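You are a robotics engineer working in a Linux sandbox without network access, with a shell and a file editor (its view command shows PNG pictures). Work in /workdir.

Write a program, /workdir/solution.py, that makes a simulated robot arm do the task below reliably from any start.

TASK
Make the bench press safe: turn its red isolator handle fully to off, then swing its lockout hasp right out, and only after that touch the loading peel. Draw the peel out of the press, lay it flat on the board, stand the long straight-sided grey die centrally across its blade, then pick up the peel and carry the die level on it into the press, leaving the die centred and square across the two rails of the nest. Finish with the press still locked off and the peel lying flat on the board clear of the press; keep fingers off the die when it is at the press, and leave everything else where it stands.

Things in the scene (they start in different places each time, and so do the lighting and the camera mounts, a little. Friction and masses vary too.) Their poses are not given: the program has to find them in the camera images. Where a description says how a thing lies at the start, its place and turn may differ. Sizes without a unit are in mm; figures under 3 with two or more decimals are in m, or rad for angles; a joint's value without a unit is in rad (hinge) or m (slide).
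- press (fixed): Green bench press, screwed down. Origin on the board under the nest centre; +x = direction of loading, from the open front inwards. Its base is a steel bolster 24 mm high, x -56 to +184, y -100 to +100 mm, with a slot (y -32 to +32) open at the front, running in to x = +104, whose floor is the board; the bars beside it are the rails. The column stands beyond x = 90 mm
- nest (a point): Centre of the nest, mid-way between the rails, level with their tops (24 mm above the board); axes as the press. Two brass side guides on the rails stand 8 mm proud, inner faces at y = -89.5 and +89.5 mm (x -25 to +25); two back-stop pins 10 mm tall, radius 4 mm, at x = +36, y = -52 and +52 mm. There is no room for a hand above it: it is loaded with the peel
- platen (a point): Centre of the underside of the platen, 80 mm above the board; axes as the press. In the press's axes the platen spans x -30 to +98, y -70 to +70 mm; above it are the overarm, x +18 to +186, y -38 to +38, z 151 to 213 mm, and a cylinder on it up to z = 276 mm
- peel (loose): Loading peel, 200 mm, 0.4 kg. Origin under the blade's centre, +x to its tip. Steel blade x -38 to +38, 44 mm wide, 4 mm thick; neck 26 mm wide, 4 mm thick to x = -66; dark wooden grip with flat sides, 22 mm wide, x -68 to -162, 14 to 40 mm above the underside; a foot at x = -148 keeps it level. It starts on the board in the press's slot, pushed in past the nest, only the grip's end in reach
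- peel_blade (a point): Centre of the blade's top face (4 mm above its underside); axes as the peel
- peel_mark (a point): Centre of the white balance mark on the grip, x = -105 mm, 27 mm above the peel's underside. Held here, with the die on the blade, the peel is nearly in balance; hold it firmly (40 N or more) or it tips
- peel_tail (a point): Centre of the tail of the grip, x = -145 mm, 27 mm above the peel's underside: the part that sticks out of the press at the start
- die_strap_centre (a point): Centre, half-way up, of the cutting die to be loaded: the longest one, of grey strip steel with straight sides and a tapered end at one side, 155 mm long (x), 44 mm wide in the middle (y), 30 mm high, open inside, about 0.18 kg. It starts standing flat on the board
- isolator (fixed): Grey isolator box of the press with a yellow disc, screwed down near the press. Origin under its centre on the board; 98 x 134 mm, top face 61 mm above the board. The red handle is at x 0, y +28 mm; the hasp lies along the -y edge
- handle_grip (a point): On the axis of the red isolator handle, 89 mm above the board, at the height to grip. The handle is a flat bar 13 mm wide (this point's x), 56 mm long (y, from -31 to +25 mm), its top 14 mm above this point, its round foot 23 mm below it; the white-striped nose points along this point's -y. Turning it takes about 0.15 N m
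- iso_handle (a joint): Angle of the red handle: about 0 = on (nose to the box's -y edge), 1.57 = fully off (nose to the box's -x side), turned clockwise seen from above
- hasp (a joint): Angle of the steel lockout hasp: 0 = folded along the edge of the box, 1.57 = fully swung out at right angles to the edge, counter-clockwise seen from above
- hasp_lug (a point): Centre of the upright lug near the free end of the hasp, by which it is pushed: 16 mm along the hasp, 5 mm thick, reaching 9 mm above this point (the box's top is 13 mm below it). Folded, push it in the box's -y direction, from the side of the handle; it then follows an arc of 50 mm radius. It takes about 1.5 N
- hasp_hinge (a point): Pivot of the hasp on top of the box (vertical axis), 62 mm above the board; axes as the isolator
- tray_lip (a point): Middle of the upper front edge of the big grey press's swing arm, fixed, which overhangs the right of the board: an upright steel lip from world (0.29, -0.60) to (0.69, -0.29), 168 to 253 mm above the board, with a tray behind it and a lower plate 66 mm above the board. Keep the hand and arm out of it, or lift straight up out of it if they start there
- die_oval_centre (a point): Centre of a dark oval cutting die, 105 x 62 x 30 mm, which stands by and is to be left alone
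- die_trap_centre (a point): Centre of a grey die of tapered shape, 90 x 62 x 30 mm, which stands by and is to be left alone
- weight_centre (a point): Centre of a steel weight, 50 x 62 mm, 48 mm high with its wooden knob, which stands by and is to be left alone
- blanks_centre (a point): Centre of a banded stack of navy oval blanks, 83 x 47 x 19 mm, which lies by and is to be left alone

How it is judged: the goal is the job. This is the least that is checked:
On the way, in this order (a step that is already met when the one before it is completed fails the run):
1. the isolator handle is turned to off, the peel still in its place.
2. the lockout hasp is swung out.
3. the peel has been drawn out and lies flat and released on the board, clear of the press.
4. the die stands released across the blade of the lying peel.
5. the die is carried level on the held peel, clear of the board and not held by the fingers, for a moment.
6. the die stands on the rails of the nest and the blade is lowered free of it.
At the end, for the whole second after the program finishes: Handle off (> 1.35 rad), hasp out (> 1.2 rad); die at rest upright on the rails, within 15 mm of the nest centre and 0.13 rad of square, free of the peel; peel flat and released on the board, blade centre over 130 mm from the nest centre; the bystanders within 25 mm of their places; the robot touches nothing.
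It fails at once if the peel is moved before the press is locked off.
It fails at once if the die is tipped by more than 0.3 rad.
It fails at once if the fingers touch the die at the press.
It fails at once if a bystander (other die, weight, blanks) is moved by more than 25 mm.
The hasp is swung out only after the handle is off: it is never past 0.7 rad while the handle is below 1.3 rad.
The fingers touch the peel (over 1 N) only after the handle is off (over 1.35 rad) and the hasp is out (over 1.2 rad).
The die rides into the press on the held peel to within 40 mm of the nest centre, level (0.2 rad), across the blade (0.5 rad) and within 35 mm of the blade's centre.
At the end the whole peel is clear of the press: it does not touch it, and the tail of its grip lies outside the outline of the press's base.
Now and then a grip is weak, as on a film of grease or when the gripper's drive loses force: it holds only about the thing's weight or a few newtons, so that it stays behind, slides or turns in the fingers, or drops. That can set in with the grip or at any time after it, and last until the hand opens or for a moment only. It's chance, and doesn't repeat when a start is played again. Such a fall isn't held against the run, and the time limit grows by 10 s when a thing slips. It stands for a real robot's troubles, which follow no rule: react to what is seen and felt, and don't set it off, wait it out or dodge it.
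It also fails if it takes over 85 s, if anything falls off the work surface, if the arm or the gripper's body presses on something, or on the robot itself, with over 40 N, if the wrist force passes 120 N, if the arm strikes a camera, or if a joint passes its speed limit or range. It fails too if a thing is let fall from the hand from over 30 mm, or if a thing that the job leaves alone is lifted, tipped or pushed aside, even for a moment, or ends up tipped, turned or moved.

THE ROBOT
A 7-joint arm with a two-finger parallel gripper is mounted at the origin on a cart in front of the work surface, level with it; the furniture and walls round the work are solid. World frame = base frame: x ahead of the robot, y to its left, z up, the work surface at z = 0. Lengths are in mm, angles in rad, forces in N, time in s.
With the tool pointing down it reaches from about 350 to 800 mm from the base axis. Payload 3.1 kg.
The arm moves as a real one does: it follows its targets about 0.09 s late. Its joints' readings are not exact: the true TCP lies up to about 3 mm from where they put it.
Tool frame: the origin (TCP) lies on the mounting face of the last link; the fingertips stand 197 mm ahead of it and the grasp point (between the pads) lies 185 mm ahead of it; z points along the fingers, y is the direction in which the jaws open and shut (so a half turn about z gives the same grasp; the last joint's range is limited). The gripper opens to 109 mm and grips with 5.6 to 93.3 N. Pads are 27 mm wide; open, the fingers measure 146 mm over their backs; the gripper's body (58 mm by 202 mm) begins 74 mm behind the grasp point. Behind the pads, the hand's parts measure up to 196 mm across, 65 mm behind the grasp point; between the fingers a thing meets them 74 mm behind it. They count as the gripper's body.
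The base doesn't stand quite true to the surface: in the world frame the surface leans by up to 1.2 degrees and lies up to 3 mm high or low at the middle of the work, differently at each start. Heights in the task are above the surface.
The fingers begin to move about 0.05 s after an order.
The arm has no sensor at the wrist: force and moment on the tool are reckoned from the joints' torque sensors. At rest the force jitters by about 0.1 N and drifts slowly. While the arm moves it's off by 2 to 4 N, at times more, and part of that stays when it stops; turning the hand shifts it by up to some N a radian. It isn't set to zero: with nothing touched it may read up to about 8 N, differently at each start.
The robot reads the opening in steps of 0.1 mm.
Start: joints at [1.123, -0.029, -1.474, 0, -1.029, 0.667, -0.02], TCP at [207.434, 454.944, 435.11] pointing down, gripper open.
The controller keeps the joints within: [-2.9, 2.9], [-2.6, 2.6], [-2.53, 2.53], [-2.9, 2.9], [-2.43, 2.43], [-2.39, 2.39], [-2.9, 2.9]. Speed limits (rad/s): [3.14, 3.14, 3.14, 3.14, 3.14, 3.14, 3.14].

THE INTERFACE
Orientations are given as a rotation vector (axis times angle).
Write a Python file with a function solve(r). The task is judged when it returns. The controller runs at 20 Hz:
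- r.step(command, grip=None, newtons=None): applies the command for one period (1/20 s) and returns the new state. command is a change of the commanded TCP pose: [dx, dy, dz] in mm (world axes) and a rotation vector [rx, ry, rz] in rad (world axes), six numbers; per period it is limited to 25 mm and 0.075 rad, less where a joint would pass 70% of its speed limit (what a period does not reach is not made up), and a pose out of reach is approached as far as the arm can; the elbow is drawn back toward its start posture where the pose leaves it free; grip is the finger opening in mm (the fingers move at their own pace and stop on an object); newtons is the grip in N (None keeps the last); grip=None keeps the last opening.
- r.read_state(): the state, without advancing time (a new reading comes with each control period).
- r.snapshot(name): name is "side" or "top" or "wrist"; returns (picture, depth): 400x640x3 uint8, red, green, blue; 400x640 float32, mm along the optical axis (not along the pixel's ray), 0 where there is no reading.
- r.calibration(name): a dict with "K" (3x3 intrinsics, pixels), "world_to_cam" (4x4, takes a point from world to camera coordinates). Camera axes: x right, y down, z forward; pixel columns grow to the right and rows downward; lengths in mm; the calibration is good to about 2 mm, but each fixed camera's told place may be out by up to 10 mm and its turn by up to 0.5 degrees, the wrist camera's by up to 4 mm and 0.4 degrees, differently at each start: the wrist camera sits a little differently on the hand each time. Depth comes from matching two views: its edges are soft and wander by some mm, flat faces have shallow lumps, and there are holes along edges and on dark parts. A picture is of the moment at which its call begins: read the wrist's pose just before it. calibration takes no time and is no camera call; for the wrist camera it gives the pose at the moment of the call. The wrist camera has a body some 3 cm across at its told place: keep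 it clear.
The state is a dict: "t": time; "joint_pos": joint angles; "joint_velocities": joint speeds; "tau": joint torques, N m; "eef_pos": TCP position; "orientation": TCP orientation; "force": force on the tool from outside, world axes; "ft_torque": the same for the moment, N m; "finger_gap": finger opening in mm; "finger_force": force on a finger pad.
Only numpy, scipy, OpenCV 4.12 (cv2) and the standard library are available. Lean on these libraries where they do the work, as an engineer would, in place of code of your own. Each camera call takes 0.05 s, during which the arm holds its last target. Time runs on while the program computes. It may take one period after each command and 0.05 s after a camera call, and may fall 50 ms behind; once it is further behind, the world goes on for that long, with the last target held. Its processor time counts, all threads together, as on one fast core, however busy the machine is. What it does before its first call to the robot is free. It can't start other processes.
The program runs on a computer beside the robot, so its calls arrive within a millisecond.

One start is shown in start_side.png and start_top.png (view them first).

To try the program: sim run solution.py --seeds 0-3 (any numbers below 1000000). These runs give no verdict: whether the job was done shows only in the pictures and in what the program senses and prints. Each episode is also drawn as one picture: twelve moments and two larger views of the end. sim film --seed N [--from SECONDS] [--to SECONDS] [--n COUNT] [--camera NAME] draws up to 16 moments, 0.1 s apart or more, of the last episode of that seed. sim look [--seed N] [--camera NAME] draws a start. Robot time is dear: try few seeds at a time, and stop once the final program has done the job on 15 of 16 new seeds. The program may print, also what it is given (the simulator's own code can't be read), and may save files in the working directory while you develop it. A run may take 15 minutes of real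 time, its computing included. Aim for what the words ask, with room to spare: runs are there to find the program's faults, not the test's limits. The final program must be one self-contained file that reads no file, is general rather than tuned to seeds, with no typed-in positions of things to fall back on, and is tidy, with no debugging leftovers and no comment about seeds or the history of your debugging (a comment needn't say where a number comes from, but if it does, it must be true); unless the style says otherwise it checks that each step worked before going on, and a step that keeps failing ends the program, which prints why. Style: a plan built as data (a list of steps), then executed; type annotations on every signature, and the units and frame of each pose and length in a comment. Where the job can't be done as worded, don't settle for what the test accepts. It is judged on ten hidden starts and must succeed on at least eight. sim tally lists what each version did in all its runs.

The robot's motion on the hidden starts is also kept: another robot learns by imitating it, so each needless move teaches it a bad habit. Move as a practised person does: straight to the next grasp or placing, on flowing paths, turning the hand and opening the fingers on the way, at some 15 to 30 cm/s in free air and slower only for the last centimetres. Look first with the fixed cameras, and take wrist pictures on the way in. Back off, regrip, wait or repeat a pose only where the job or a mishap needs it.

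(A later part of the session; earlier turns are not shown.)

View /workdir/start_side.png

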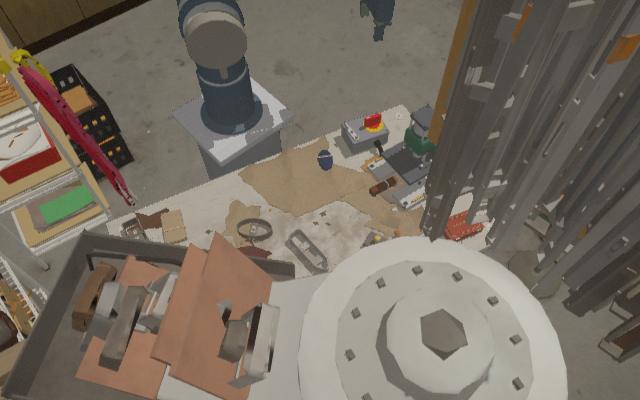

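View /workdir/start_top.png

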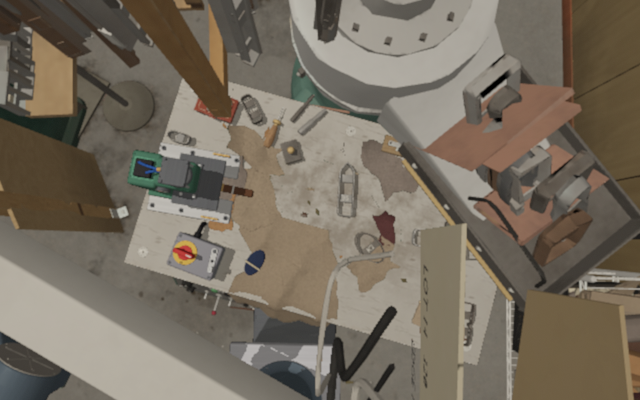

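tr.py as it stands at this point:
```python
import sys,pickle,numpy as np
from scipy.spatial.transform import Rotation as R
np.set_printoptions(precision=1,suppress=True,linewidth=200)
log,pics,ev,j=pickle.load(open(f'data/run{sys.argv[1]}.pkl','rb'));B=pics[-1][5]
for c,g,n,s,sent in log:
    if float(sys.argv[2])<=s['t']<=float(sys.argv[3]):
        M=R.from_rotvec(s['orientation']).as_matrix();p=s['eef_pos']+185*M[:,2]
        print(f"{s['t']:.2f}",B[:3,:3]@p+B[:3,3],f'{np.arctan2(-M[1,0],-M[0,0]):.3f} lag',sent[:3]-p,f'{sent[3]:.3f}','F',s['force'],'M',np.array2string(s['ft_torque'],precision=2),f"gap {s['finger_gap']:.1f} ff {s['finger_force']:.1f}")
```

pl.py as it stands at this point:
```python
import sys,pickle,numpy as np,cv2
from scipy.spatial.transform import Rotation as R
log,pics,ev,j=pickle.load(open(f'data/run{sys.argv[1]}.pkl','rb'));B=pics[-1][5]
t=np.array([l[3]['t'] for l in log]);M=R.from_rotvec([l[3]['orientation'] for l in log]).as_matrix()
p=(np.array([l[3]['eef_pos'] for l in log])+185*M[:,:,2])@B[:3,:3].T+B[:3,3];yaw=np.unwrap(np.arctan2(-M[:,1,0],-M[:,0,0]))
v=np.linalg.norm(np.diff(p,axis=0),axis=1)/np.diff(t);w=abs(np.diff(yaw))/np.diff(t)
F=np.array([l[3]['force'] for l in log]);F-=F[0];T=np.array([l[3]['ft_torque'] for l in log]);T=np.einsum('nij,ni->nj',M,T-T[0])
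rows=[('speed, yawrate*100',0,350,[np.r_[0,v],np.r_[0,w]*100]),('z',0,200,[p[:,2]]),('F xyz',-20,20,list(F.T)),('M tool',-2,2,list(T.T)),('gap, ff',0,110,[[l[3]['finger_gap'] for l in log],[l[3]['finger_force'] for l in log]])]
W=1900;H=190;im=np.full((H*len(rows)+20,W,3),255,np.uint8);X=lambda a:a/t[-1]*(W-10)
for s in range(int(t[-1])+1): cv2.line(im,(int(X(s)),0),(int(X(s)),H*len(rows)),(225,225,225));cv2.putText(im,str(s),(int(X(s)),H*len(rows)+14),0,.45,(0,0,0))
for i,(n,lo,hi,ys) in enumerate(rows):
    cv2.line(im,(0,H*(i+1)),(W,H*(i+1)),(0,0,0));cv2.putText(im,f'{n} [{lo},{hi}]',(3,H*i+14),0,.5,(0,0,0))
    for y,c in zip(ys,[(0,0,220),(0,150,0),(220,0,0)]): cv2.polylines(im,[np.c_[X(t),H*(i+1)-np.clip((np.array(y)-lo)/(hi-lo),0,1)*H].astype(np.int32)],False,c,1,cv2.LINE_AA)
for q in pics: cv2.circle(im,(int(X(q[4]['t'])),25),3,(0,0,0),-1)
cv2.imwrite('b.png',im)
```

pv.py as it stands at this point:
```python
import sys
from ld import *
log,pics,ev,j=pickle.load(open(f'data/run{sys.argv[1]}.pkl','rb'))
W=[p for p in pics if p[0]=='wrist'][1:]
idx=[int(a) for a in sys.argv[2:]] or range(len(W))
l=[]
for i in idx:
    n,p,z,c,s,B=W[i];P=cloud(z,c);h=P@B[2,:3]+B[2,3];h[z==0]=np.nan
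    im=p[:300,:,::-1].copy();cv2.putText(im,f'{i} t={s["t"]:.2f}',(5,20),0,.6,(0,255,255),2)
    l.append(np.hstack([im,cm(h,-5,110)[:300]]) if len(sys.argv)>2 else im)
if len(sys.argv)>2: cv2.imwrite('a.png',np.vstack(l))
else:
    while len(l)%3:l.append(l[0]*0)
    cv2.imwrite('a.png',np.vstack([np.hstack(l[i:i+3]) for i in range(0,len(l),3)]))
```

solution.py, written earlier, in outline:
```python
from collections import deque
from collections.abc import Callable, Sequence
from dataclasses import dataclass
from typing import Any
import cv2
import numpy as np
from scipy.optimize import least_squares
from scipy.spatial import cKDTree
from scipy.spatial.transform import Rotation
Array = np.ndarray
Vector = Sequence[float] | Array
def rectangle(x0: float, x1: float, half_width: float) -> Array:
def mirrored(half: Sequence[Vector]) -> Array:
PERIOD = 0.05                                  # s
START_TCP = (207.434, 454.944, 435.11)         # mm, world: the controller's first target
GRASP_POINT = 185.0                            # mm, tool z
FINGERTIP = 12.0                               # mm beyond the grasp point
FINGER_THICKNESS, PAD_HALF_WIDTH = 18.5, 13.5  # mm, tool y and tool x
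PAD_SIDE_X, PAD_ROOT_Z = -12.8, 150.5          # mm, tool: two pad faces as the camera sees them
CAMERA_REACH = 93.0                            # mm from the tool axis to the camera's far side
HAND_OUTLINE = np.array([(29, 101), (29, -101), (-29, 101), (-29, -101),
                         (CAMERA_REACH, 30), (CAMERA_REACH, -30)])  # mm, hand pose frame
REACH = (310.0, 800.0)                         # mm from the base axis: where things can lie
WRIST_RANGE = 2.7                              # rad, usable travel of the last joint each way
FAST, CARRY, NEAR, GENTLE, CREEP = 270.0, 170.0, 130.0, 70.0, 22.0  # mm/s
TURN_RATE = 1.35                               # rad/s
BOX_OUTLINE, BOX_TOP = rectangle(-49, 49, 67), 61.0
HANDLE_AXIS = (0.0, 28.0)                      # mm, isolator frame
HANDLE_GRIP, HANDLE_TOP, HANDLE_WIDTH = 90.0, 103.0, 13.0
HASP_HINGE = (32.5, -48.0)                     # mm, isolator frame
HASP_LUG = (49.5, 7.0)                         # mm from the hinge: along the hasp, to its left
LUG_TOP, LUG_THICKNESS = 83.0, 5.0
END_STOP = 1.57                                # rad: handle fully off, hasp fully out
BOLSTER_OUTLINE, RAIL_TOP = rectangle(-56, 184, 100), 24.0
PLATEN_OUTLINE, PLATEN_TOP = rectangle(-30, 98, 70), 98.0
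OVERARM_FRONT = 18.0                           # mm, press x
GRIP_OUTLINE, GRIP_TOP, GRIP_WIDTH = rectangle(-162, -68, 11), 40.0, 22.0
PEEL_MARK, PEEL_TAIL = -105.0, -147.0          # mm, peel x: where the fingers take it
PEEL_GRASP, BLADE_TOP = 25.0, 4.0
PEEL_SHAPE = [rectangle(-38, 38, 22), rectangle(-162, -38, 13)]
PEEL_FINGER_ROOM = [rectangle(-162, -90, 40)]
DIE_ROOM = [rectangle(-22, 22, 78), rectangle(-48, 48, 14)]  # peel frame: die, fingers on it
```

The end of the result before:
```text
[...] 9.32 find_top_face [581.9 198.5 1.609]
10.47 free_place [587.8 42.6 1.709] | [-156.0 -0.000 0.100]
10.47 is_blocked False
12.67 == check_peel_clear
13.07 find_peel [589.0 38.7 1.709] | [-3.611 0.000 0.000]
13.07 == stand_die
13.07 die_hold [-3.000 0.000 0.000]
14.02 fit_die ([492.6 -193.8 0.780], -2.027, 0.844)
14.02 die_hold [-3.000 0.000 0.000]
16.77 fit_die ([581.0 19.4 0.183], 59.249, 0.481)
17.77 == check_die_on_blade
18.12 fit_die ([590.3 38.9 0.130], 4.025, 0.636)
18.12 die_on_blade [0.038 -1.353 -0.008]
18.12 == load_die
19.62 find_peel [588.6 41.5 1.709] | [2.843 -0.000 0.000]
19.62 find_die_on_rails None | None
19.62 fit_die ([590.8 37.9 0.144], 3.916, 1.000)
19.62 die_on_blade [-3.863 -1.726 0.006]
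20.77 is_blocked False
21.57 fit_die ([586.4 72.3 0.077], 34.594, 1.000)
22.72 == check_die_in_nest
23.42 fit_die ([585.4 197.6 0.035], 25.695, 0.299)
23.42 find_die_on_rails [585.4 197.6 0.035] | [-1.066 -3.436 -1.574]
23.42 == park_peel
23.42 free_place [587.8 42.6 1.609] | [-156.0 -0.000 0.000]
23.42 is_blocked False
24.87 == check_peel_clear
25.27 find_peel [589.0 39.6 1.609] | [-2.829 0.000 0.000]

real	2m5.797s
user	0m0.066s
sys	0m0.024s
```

```bash
cd /workdir; python3 tr.py 16 14.4 16.2; python3 pl.py 16; python3 pv.py 16 5 6 7; sim film --seed 16 --from 13.6 --to 18.1 --n 16 --camera top
```

View /workdir/b.png

```text
14.43 [ 645.5 -177.4   49. ] 1.012 lag [ 0.5 -0.5 -4.2] 1.009 F [0.8 0.2 0.4] M [ 0.14 -0.13 -0.12] gap 62.0 ff 0.0
14.48 [ 645.6 -177.1   42.2] 1.010 lag [ 0.5 -0.6 -3.9] 1.008 F [-0.3  0.4  1.2] M [ 0.3   0.12 -0.  ] gap 62.0 ff 0.0
14.53 [ 645.5 -177.1   35.6] 1.009 lag [ 0.6 -0.6 -3.5] 1.008 F [1.2 0.6 1.2] M [ 0.36 -0.18 -0.2 ] gap 62.0 ff 0.0
14.58 [ 645.3 -177.1   29.6] 1.008 lag [ 0.8 -0.6 -2.6] 1.008 F [ 0.9 -0.4  2. ] M [ 0.32 -0.06 -0.11] gap 62.0 ff 0.0
14.63 [ 645.  -176.8   24.4] 1.008 lag [ 1.1 -0.9 -1.4] 1.008 F [-1.  -0.1  1.6] M [0.36 0.32 0.12] gap 62.0 ff 0.0
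14.68 [ 644.7 -176.6   20.5] 1.008 lag [ 1.4 -1.1 -0.2] 1.008 F [0.9 0.3 0.3] M [ 0.27 -0.14 -0.17] gap 62.0 ff 0.0
14.73 [ 644.6 -176.7   18.2] 1.008 lag [ 1.5 -1.   0.6] 1.008 F [ 0.7 -1.   1.8] M [ 0.22 -0.06 -0.11] gap 62.0 ff 0.0
14.78 [ 645.1 -176.8   17.4] 1.008 lag [ 1.  -0.9  0.8] 1.008 F [ 1.4 -1.8  1. ] M [-0.1  -0.23 -0.16] gap 57.6 ff 0.0
14.83 [ 645.9 -177.    17.8] 1.008 lag [ 0.2 -0.7  0.3] 1.008 F [ 1.4 -0.7  2.4] M [ 0.24 -0.2  -0.18] gap 49.5 ff 0.0
14.88 [ 646.6 -177.2   18.4] 1.008 lag [-0.5 -0.5 -0.3] 1.008 F [ 3.1 -1.   1.8] M [ 0.31 -0.54 -0.35] gap 43.8 ff 45.0
14.93 [ 646.7 -177.2   18.2] 1.008 lag [-0.6 -0.5 -0.1] 1.008 F [ 2.6 -0.9  9.3] M [ 0.34 -0.19 -0.23] gap 43.8 ff 45.0
14.98 [ 646.6 -177.3   18.2] 1.008 lag [-0.5 -0.4 -0.1] 1.008 F [ 2.2 -0.8  5.9] M [ 0.25 -0.27 -0.24] gap 43.8 ff 45.0
15.03 [ 646.6 -177.3   18.2] 1.008 lag [-0.5 -0.4  0. ] 1.008 F [ 2.1 -0.6  3.8] M [ 0.3  -0.29 -0.26] gap 43.8 ff 45.0
15.08 [ 646.6 -177.3   18.2] 1.008 lag [-0.5 -0.4  0.8] 1.008 F [ 2.4 -0.9  3.6] M [ 0.27 -0.35 -0.26] gap 43.9 ff 19.0
15.13 [ 646.4 -177.2   18.4] 1.008 lag [-0.3 -0.5  2.4] 1.008 F [ 1.9 -0.5  1.4] M [ 0.31 -0.24 -0.17] gap 43.9 ff 5.6
15.18 [ 645.5 -176.9   19.7] 1.008 lag [ 0.7 -0.8  4.4] 1.008 F [2.5 0.3 0.9] M [ 0.49 -0.42 -0.31] gap 43.9 ff 4.7
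15.23 [ 644.6 -176.7   23. ] 1.008 lag [ 1.5 -0.9  6. ] 1.008 F [ 1.9 -0.  -0.8] M [ 0.17 -0.44 -0.29] gap 43.9 ff 4.6
15.28 [ 644.4 -176.7   28.6] 1.008 lag [ 1.7 -0.9  6.9] 1.008 F [ 2.  -0.6 -0.5] M [ 0.08 -0.39 -0.29] gap 43.9 ff 4.6
15.33 [ 644.6 -176.9   36.2] 1.008 lag [ 1.5 -0.8  6.9] 1.008 F [ 0.6 -0.8  0. ] M [ 0.03 -0.11 -0.17] gap 43.9 ff 4.6
15.38 [ 645.7 -177.3   45.2] 1.008 lag [ 0.4 -0.1  5.9] 1.008 F [-0.4 -2.9  0.2] M [-0.52  0.09  0.12] gap 32.9 ff 0.0
15.43 [ 647.2 -177.9   54.6] 1.006 lag [-1.4  1.5  4. ] 1.008 F [ 0.3 -1.3  2.3] M [0.01 0.08 0.04] gap 13.7 ff 0.0
15.48 [ 647.9 -178.    63.3] 1.005 lag [-2.7  3.9  1.8] 1.008 F [ 1.7 -2.3  2.2] M [-0.18 -0.24 -0.13] gap 18.1 ff 0.0
15.53 [ 647.6 -176.1   70.1] 1.004 lag [-3.4  5.6 -0.1] 1.008 F [ 1.8 -2.   3.2] M [ 0.06 -0.26 -0.21] gap 26.3 ff 0.0
15.58 [ 646.8 -172.    75. ] 1.004 lag [-3.8  6.  -1.6] 1.008 F [ 2.  -2.6  2.4] M [-0.27 -0.33 -0.19] gap 35.7 ff 0.0
15.63 [ 645.4 -166.8   77.8] 1.006 lag [-3.6  5.1 -2.6] 1.008 F [1.5 0.6 5.8] M [ 0.76 -0.09 -0.17] gap 43.9 ff 0.0
15.68 [ 643.  -161.3   78.6] 1.008 lag [-2.2  3.3 -2.7] 1.008 F [-0.6 -1.1  3.4] M [0.04 0.2  0.09] gap 47.2 ff 0.0
15.73 [ 641.  -156.8   78. ] 1.009 lag [-0.8  1.1 -1.8] 1.008 F [0.7 1.9 2.8] M [ 0.67 -0.06 -0.18] gap 48.3 ff 0.0
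15.78 [ 639.5 -154.    76.9] 1.010 lag [ 0.4 -0.6 -0. ] 1.008 F [0.4 0.9 0.3] M [ 0.2  -0.07 -0.09] gap 48.7 ff 0.0
15.83 [ 638.3 -153.    76.5] 1.010 lag [ 1.5 -1.3  2. ] 1.008 F [0.1 1.8 0.8] M [ 0.55  0.   -0.15] gap 48.9 ff 0.0
15.88 [ 638.2 -153.3   77.4] 1.009 lag [ 1.7 -1.   4.2] 1.008 F [-0.1 -1.2  1.1] M [0.1  0.17 0.09] gap 48.9 ff 0.0
15.93 [ 637.7 -153.6   79.9] 1.008 lag [ 2.2 -0.7  6.2] 1.008 F [ 1.1 -2.8  0.5] M [-0.25 -0.16 -0.08] gap 48.9 ff 0.0
15.98 [ 637.2 -153.2   84.4] 1.009 lag [ 2.7 -1.1  7.5] 1.008 F [-0.1 -0.5  0.1] M [ 0.15  0.06 -0.04] gap 48.9 ff 0.0
16.03 [ 637.7 -153.2   91.1] 1.009 lag [ 2.2 -1.2  7.4] 1.008 F [-0.5 -1.4  0.4] M [-0.12  0.12  0.07] gap 53.3 ff 0.0
16.08 [ 639.3 -154.1   99.3] 1.008 lag [ 0.8 -1.   5.5] 1.008 F [1.  0.3 2.1] M [ 0.38 -0.13 -0.19] gap 58.9 ff 0.0
16.13 [ 641.5 -155.5  107.5] 1.009 lag [-1.  -1.3  2.2] 1.008 F [2.9 1.4 2. ] M [ 0.39 -0.57 -0.43] gap 60.9 ff 0.0
16.18 [ 643.7 -157.8  114. ] 1.009 lag [-2.5 -1.9 -1.2] 1.008 F [2.6 1.7 4.5] M [ 0.65 -0.43 -0.37] gap 61.6 ff 0.0
picture: /workdir/pics/part_0_16.png
```

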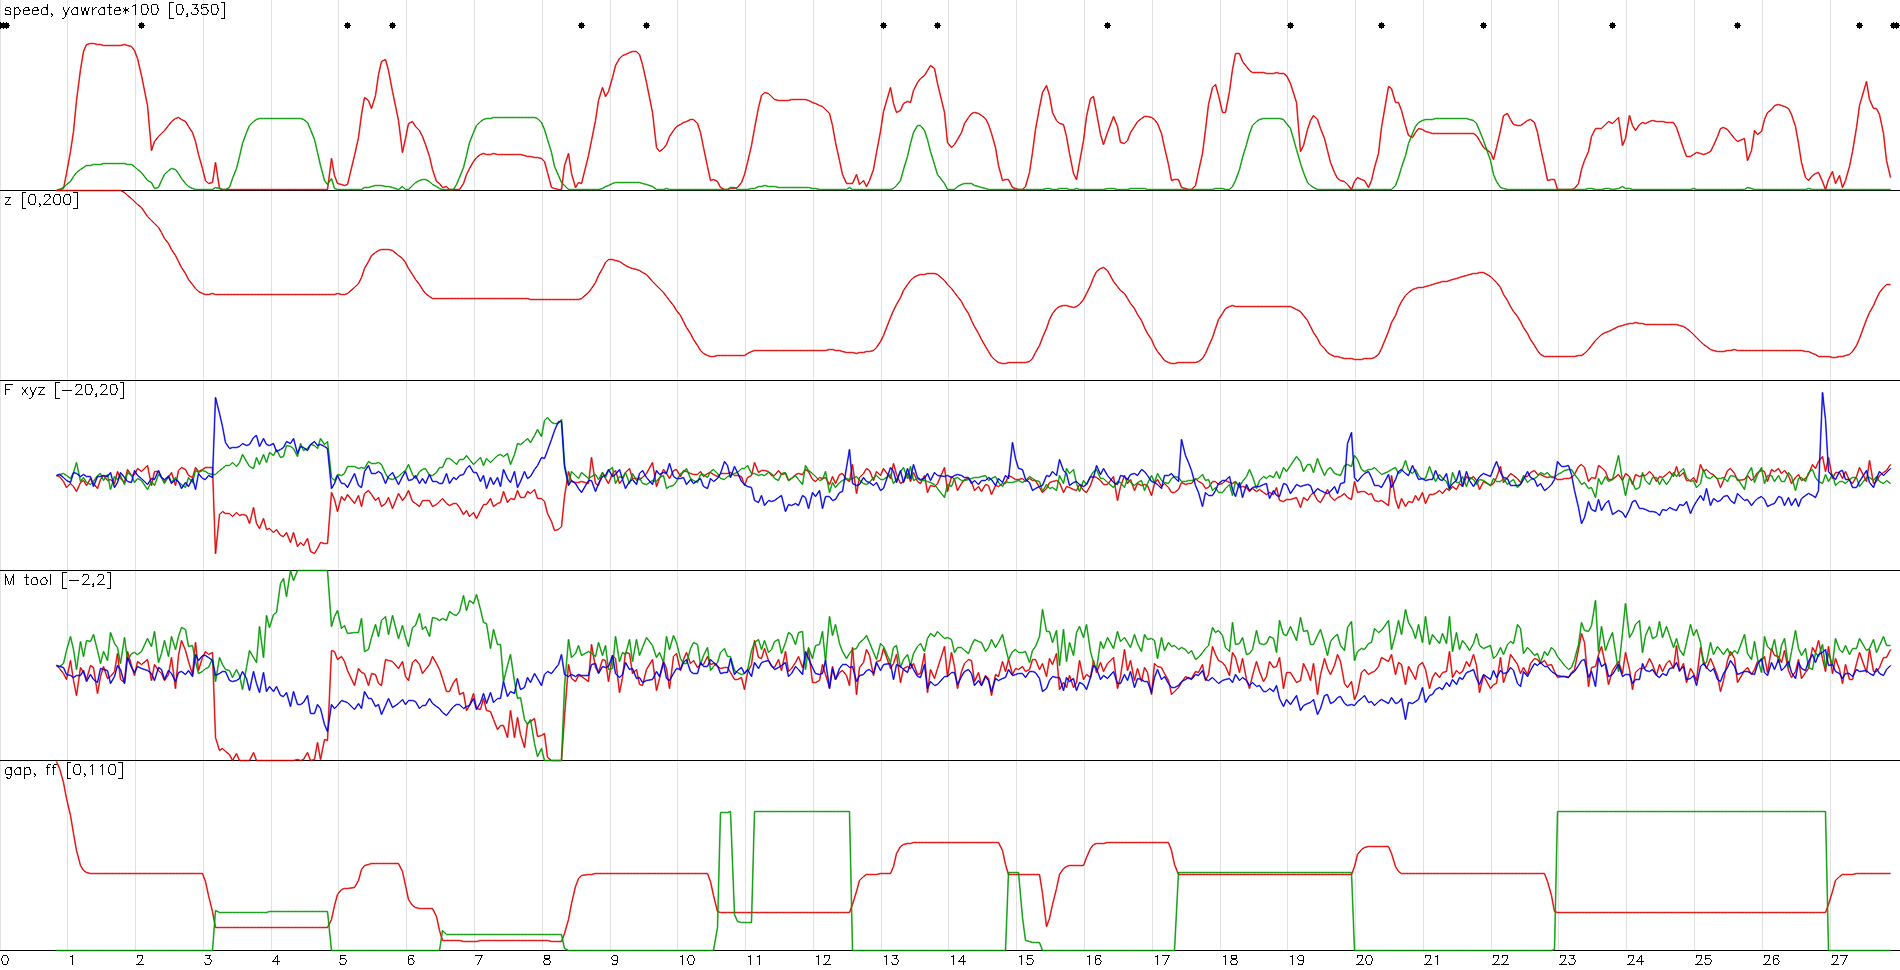

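View /workdir/pics/part_0_16.png

```bash
cd /workdir; cat > rp.py <<'E'
import solution as S,pickle,numpy as np,cv2
from scipy.spatial.transform import Rotation as R
np.set_printoptions(precision=3,suppress=True,linewidth=200)
def views(k):
    log,pics,ev,j=pickle.load(open(f'data/run{k}.pkl','rb'));W=[p for p in pics if p[0]=='wrist'][1:]
    class F:
        def read_state(s): return s.w[4]
        def calibration(s,n): return s.w[3]
        def snapshot(s,n): return s.w[1].copy(),s.w[2].copy()
        def step(s,*a): return s.w[4]
    f=F();f.w=W[0];arm=S.Arm(f);arm.camera_error=j['cam'];arm.force_limit=1e9;out=[]
    for i,w in enumerate(W):
        f.w=w;arm.world_to_board=W[min(i+1,len(W)-1)][5];v=arm.look();v.state=w[4];v.hand=arm.now();out.append(v)
    return out,j,log
E
python3 - <<'E'
from rp import *
from scipy.optimize import least_squares
for k in (16,0,6,22,2):
    V,j,log=views(k);print(k,j['iso'],j['cam'])
    for v in V[:5]:
        try: b=S.find_top_face(v,S.BOX_OUTLINE,61,j['iso'],'b');a=S.compose(b,(0,28,0))
        except S.Mishap as e: b=None;a=str(e)
        r,g,bl=v.colours();ax=S.compose(j['iso'],(0,28,0))
        y=(r+g>3.4*bl)&(g>.6*r)&v.within(ax,S.rectangle(-40,40,40),0,55,70)
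        grey=(r<1.4*bl)&(abs(v.height-61)<5)
        e=y&S.grown(grey,1);P=v.xyz[e][:,:2].astype(float)
        c=least_squares(lambda q:np.linalg.norm(P-q[:2],axis=1)-q[2],[*ax[:2],33],loss='cauchy').x if len(P)>10 else None
        try: h=S.hasp_angle(v,b) if b is not None else None
        except S.Mishap: h=None
        print('  ',round(v.state['t'],2),v.hand[0],round(v.hand[1]),'axis',a,'disc',c,len(P),'hasp',h)
    L=[l for l in log if 12.5<l[3]['finger_gap']<13.5 and l[3]['t']<5];F0=np.mean([l[3]['force'] for l in log[:40]],0)
    A=[];B=[]
    for l in L[2:]:
        s=l[3];M=R.from_rotvec(s['orientation']).as_matrix();p=s['eef_pos']+185*M[:,2];n=M[:2,1];A.append(n);B.append(n@p[:2])
    A=np.array(A);q=np.linalg.lstsq(A,np.array(B),rcond=None)[0];W=pickle.load(open(f'data/run{k}.pkl','rb'))[1][-1][5]
    print('   felt axis',S.transform(W,np.r_[q,p[2]])[:2],'dF end',L[-1][3]['force']-F0)
V,j,log=views(16)
d=S.TRAY_LIP[1]-S.TRAY_LIP[0];fr=(*S.TRAY_LIP[0],np.arctan2(d[1],d[0]))
for k in (16,0,6,22):
  V,j,log=views(k)
  for v in V:
    P=v.xyz[np.isfinite(v.height)];q=S.into_frame(fr,P[:,:2]);m=(q[:,0]>0)&(q[:,0]<520)&(q[:,1]<60)&(q[:,1]>-60)
    if (m&(P[:,2]>50)).sum()>200:
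        print(k,round(v.state['t'],1),[(z,round(float(np.percentile(q[m&(abs(P[:,2]-z)<10),1],97)))) for z in range(50,260,20) if (m&(abs(P[:,2]-z)<10)).sum()>30])
E
```

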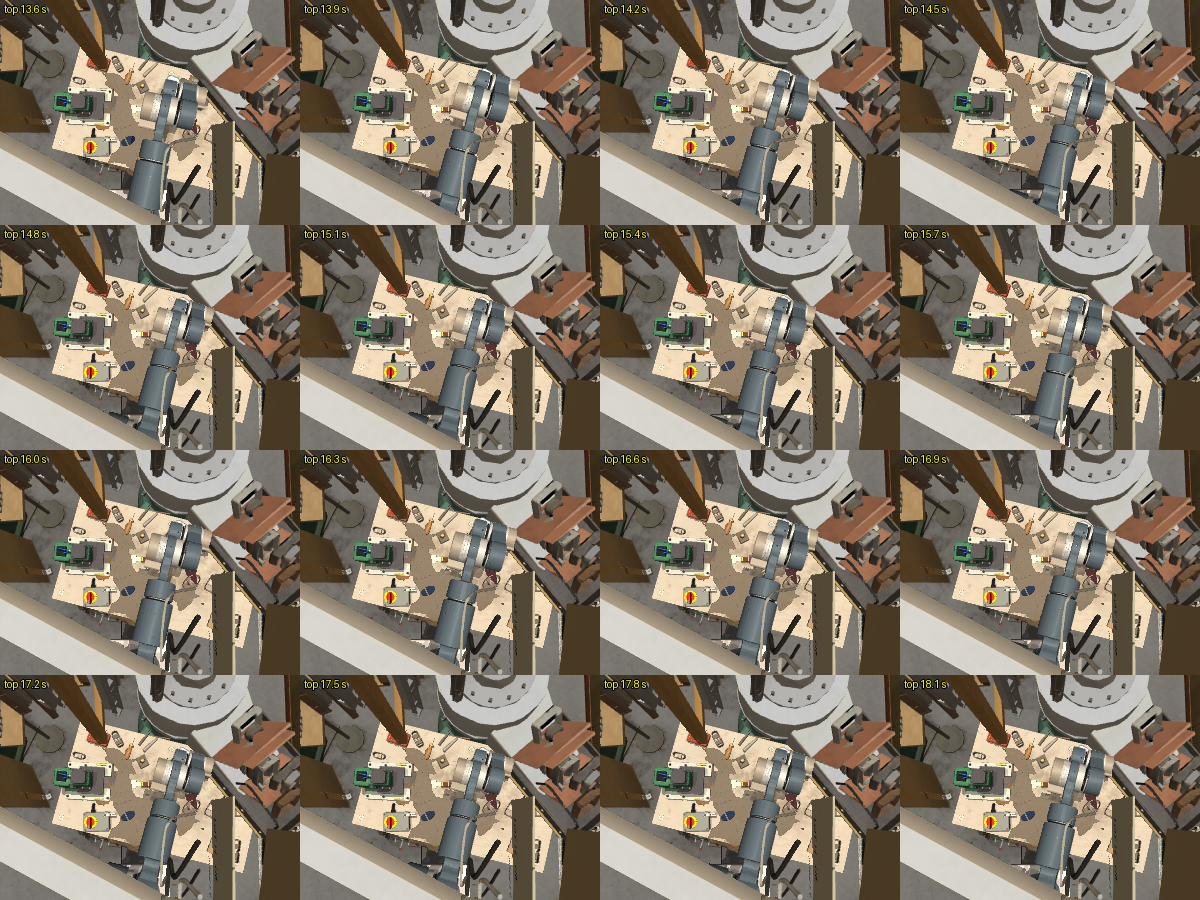

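```text
16 [384.491 220.378   0.048] [ 2.267 -0.052 -0.857]
   2.08 [367.421 250.867   1.616] 181 axis [383.282 248.323   0.045] disc [381.505 248.919  33.733] 144 hasp -0.06298264902857392
   5.13 [383.193 248.648   0.009] 91 axis [379.1   251.977   0.039] disc [379.705 249.677  33.886] 106 hasp 0.02661355465154963
   5.78 [374.138 178.219   0.038] 136 axis [379.278 252.241   0.038] disc [379.836 250.041  33.639] 134 hasp 0.03221385543087102
   8.58 [429.73  125.647   1.648] 85 axis [379.739 252.038   0.029] disc [380.716 250.542  33.663] 195 hasp 1.5769798344956976
   9.53 [580.513 101.803   1.566] 111 axis [380.4   252.95    0.032] disc [380.296 251.207  33.91 ] 151 hasp 1.579526639523374
   felt axis [380.814 250.109] dF end [-13.741   7.79    6.307]
0 [384.042 257.536  -0.425] [ 1.858 -1.933 -0.978]
   1.77 [397.073 293.101   1.146] 174 axis [395.804 283.039  -0.417] disc [398.639 282.452  33.53 ] 158 hasp None
   4.83 [395.244 283.676  -0.466] 91 axis [399.624 285.844  -0.413] disc [399.381 283.664  33.742] 133 hasp 0.0836712338647217
   5.47 [355.575 226.814  -0.432] 137 axis [397.287 282.504  -0.412] disc [399.256 283.794  33.535] 188 hasp 0.02883855621180481
   8.22 [381.596 151.723   1.173] 86 axis [401.386 283.947  -0.456] disc [399.177 282.752  33.392] 211 hasp 1.565646113403584
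   9.28 [554.392 102.585   1.381] 109 axis [399.828 284.981  -0.426] disc [399.162 282.544  33.69 ] 202 hasp 1.5814521295787556
   felt axis [399.098 283.193] dF end [ 10.464 -13.217   0.889]
6 [395.962 239.328   0.121] [ 0.    -1.941 -2.33 ]
   2.0 [379.604 275.626   1.644] 177 axis [392.584 267.119   0.121] disc [391.336 267.945  33.479] 169 hasp None
   5.0 [392.693 268.03    0.081] 91 axis [389.563 271.147   0.129] disc [390.549 268.925  33.586] 132 hasp 0.0824010752929904
   5.65 [388.503 196.378   0.111] 136 axis [389.292 271.404   0.13 ] disc [390.449 269.138  33.394] 173 hasp 0.09890723597557854
   8.4 [448.086 148.214   1.721] 85 axis [392.032 270.702   0.091] disc [391.099 268.839  33.398] 211 hasp 1.596374838771446
   9.25 [570.325 109.667   1.551] 111 axis [393.42  270.368   0.107] disc [390.882 269.426  33.865] 156 hasp 1.5764845194902104
   felt axis [391.291 268.909] dF end [-4.383 -1.256  5.617]
22 [378.487 190.118  -0.183] [ 0.82  -0.946  1.514]
   1.92 [371.169 226.707   1.342] 182 axis [383.572 217.652  -0.183] disc [381.905 218.716  33.427] 150 hasp None
   4.97 [383.938 217.752  -0.221] 91 axis [380.426 221.342  -0.186] disc [380.645 219.014  33.709] 111 hasp 0.16708694680247593
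   5.62 [358.655 153.053  -0.191] 136 axis [378.982 217.084  -0.181] disc [380.539 218.762  33.47 ] 144 hasp 0.08160783054427395
   8.32 [401.158  86.655   1.417] 85 axis [382.693 221.14   -0.173] disc [381.215 218.756  33.432] 213 hasp 1.4799522840263772
   9.32 [570.308  88.117   1.594] 110 axis [381.722 221.947  -0.184] disc [381.779 218.692  33.572] 184 hasp 1.584194564796984
   felt axis [381.477 219.253] dF end [-10.163  10.081   5.927]
2 [369.818 241.296  -0.323] [ 2.801 -1.101  0.845]
   1.97 [381.996 282.39    1.191] 177 axis [378.611 267.903  -0.32 ] disc [382.548 267.52   33.467] 135 hasp None
   5.02 [378.09  267.837  -0.364] 91 axis [380.585 270.993  -0.321] disc [380.66  268.254  33.563] 117 hasp 0.11540059731710556
   5.67 [344.768 207.554  -0.331] 137 axis [379.117 266.111  -0.323] disc [380.448 267.448  33.396] 142 hasp 0.02739699713188376
   8.37 [377.728 135.661   1.275] 86 axis [381.21  271.102  -0.322] disc [381.816 268.258  33.435] 193 hasp 1.5644855203079542
   9.32 [534.218 103.064   1.397] 111 axis [382.617 271.203  -0.319] disc [382.951 268.822  33.412] 148 hasp 1.5805156219802874
   felt axis [381.152 268.818] dF end [ 0.156 -0.719  0.457]
0 15.2 [(50, -36), (70, -30), (90, -31), (110, -22), (130, -8), (150, 7), (170, 17), (190, 17)]
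6 14.8 [(50, -40), (70, -34)]
22 14.0 [(50, -43), (70, -30), (90, -31)]
```

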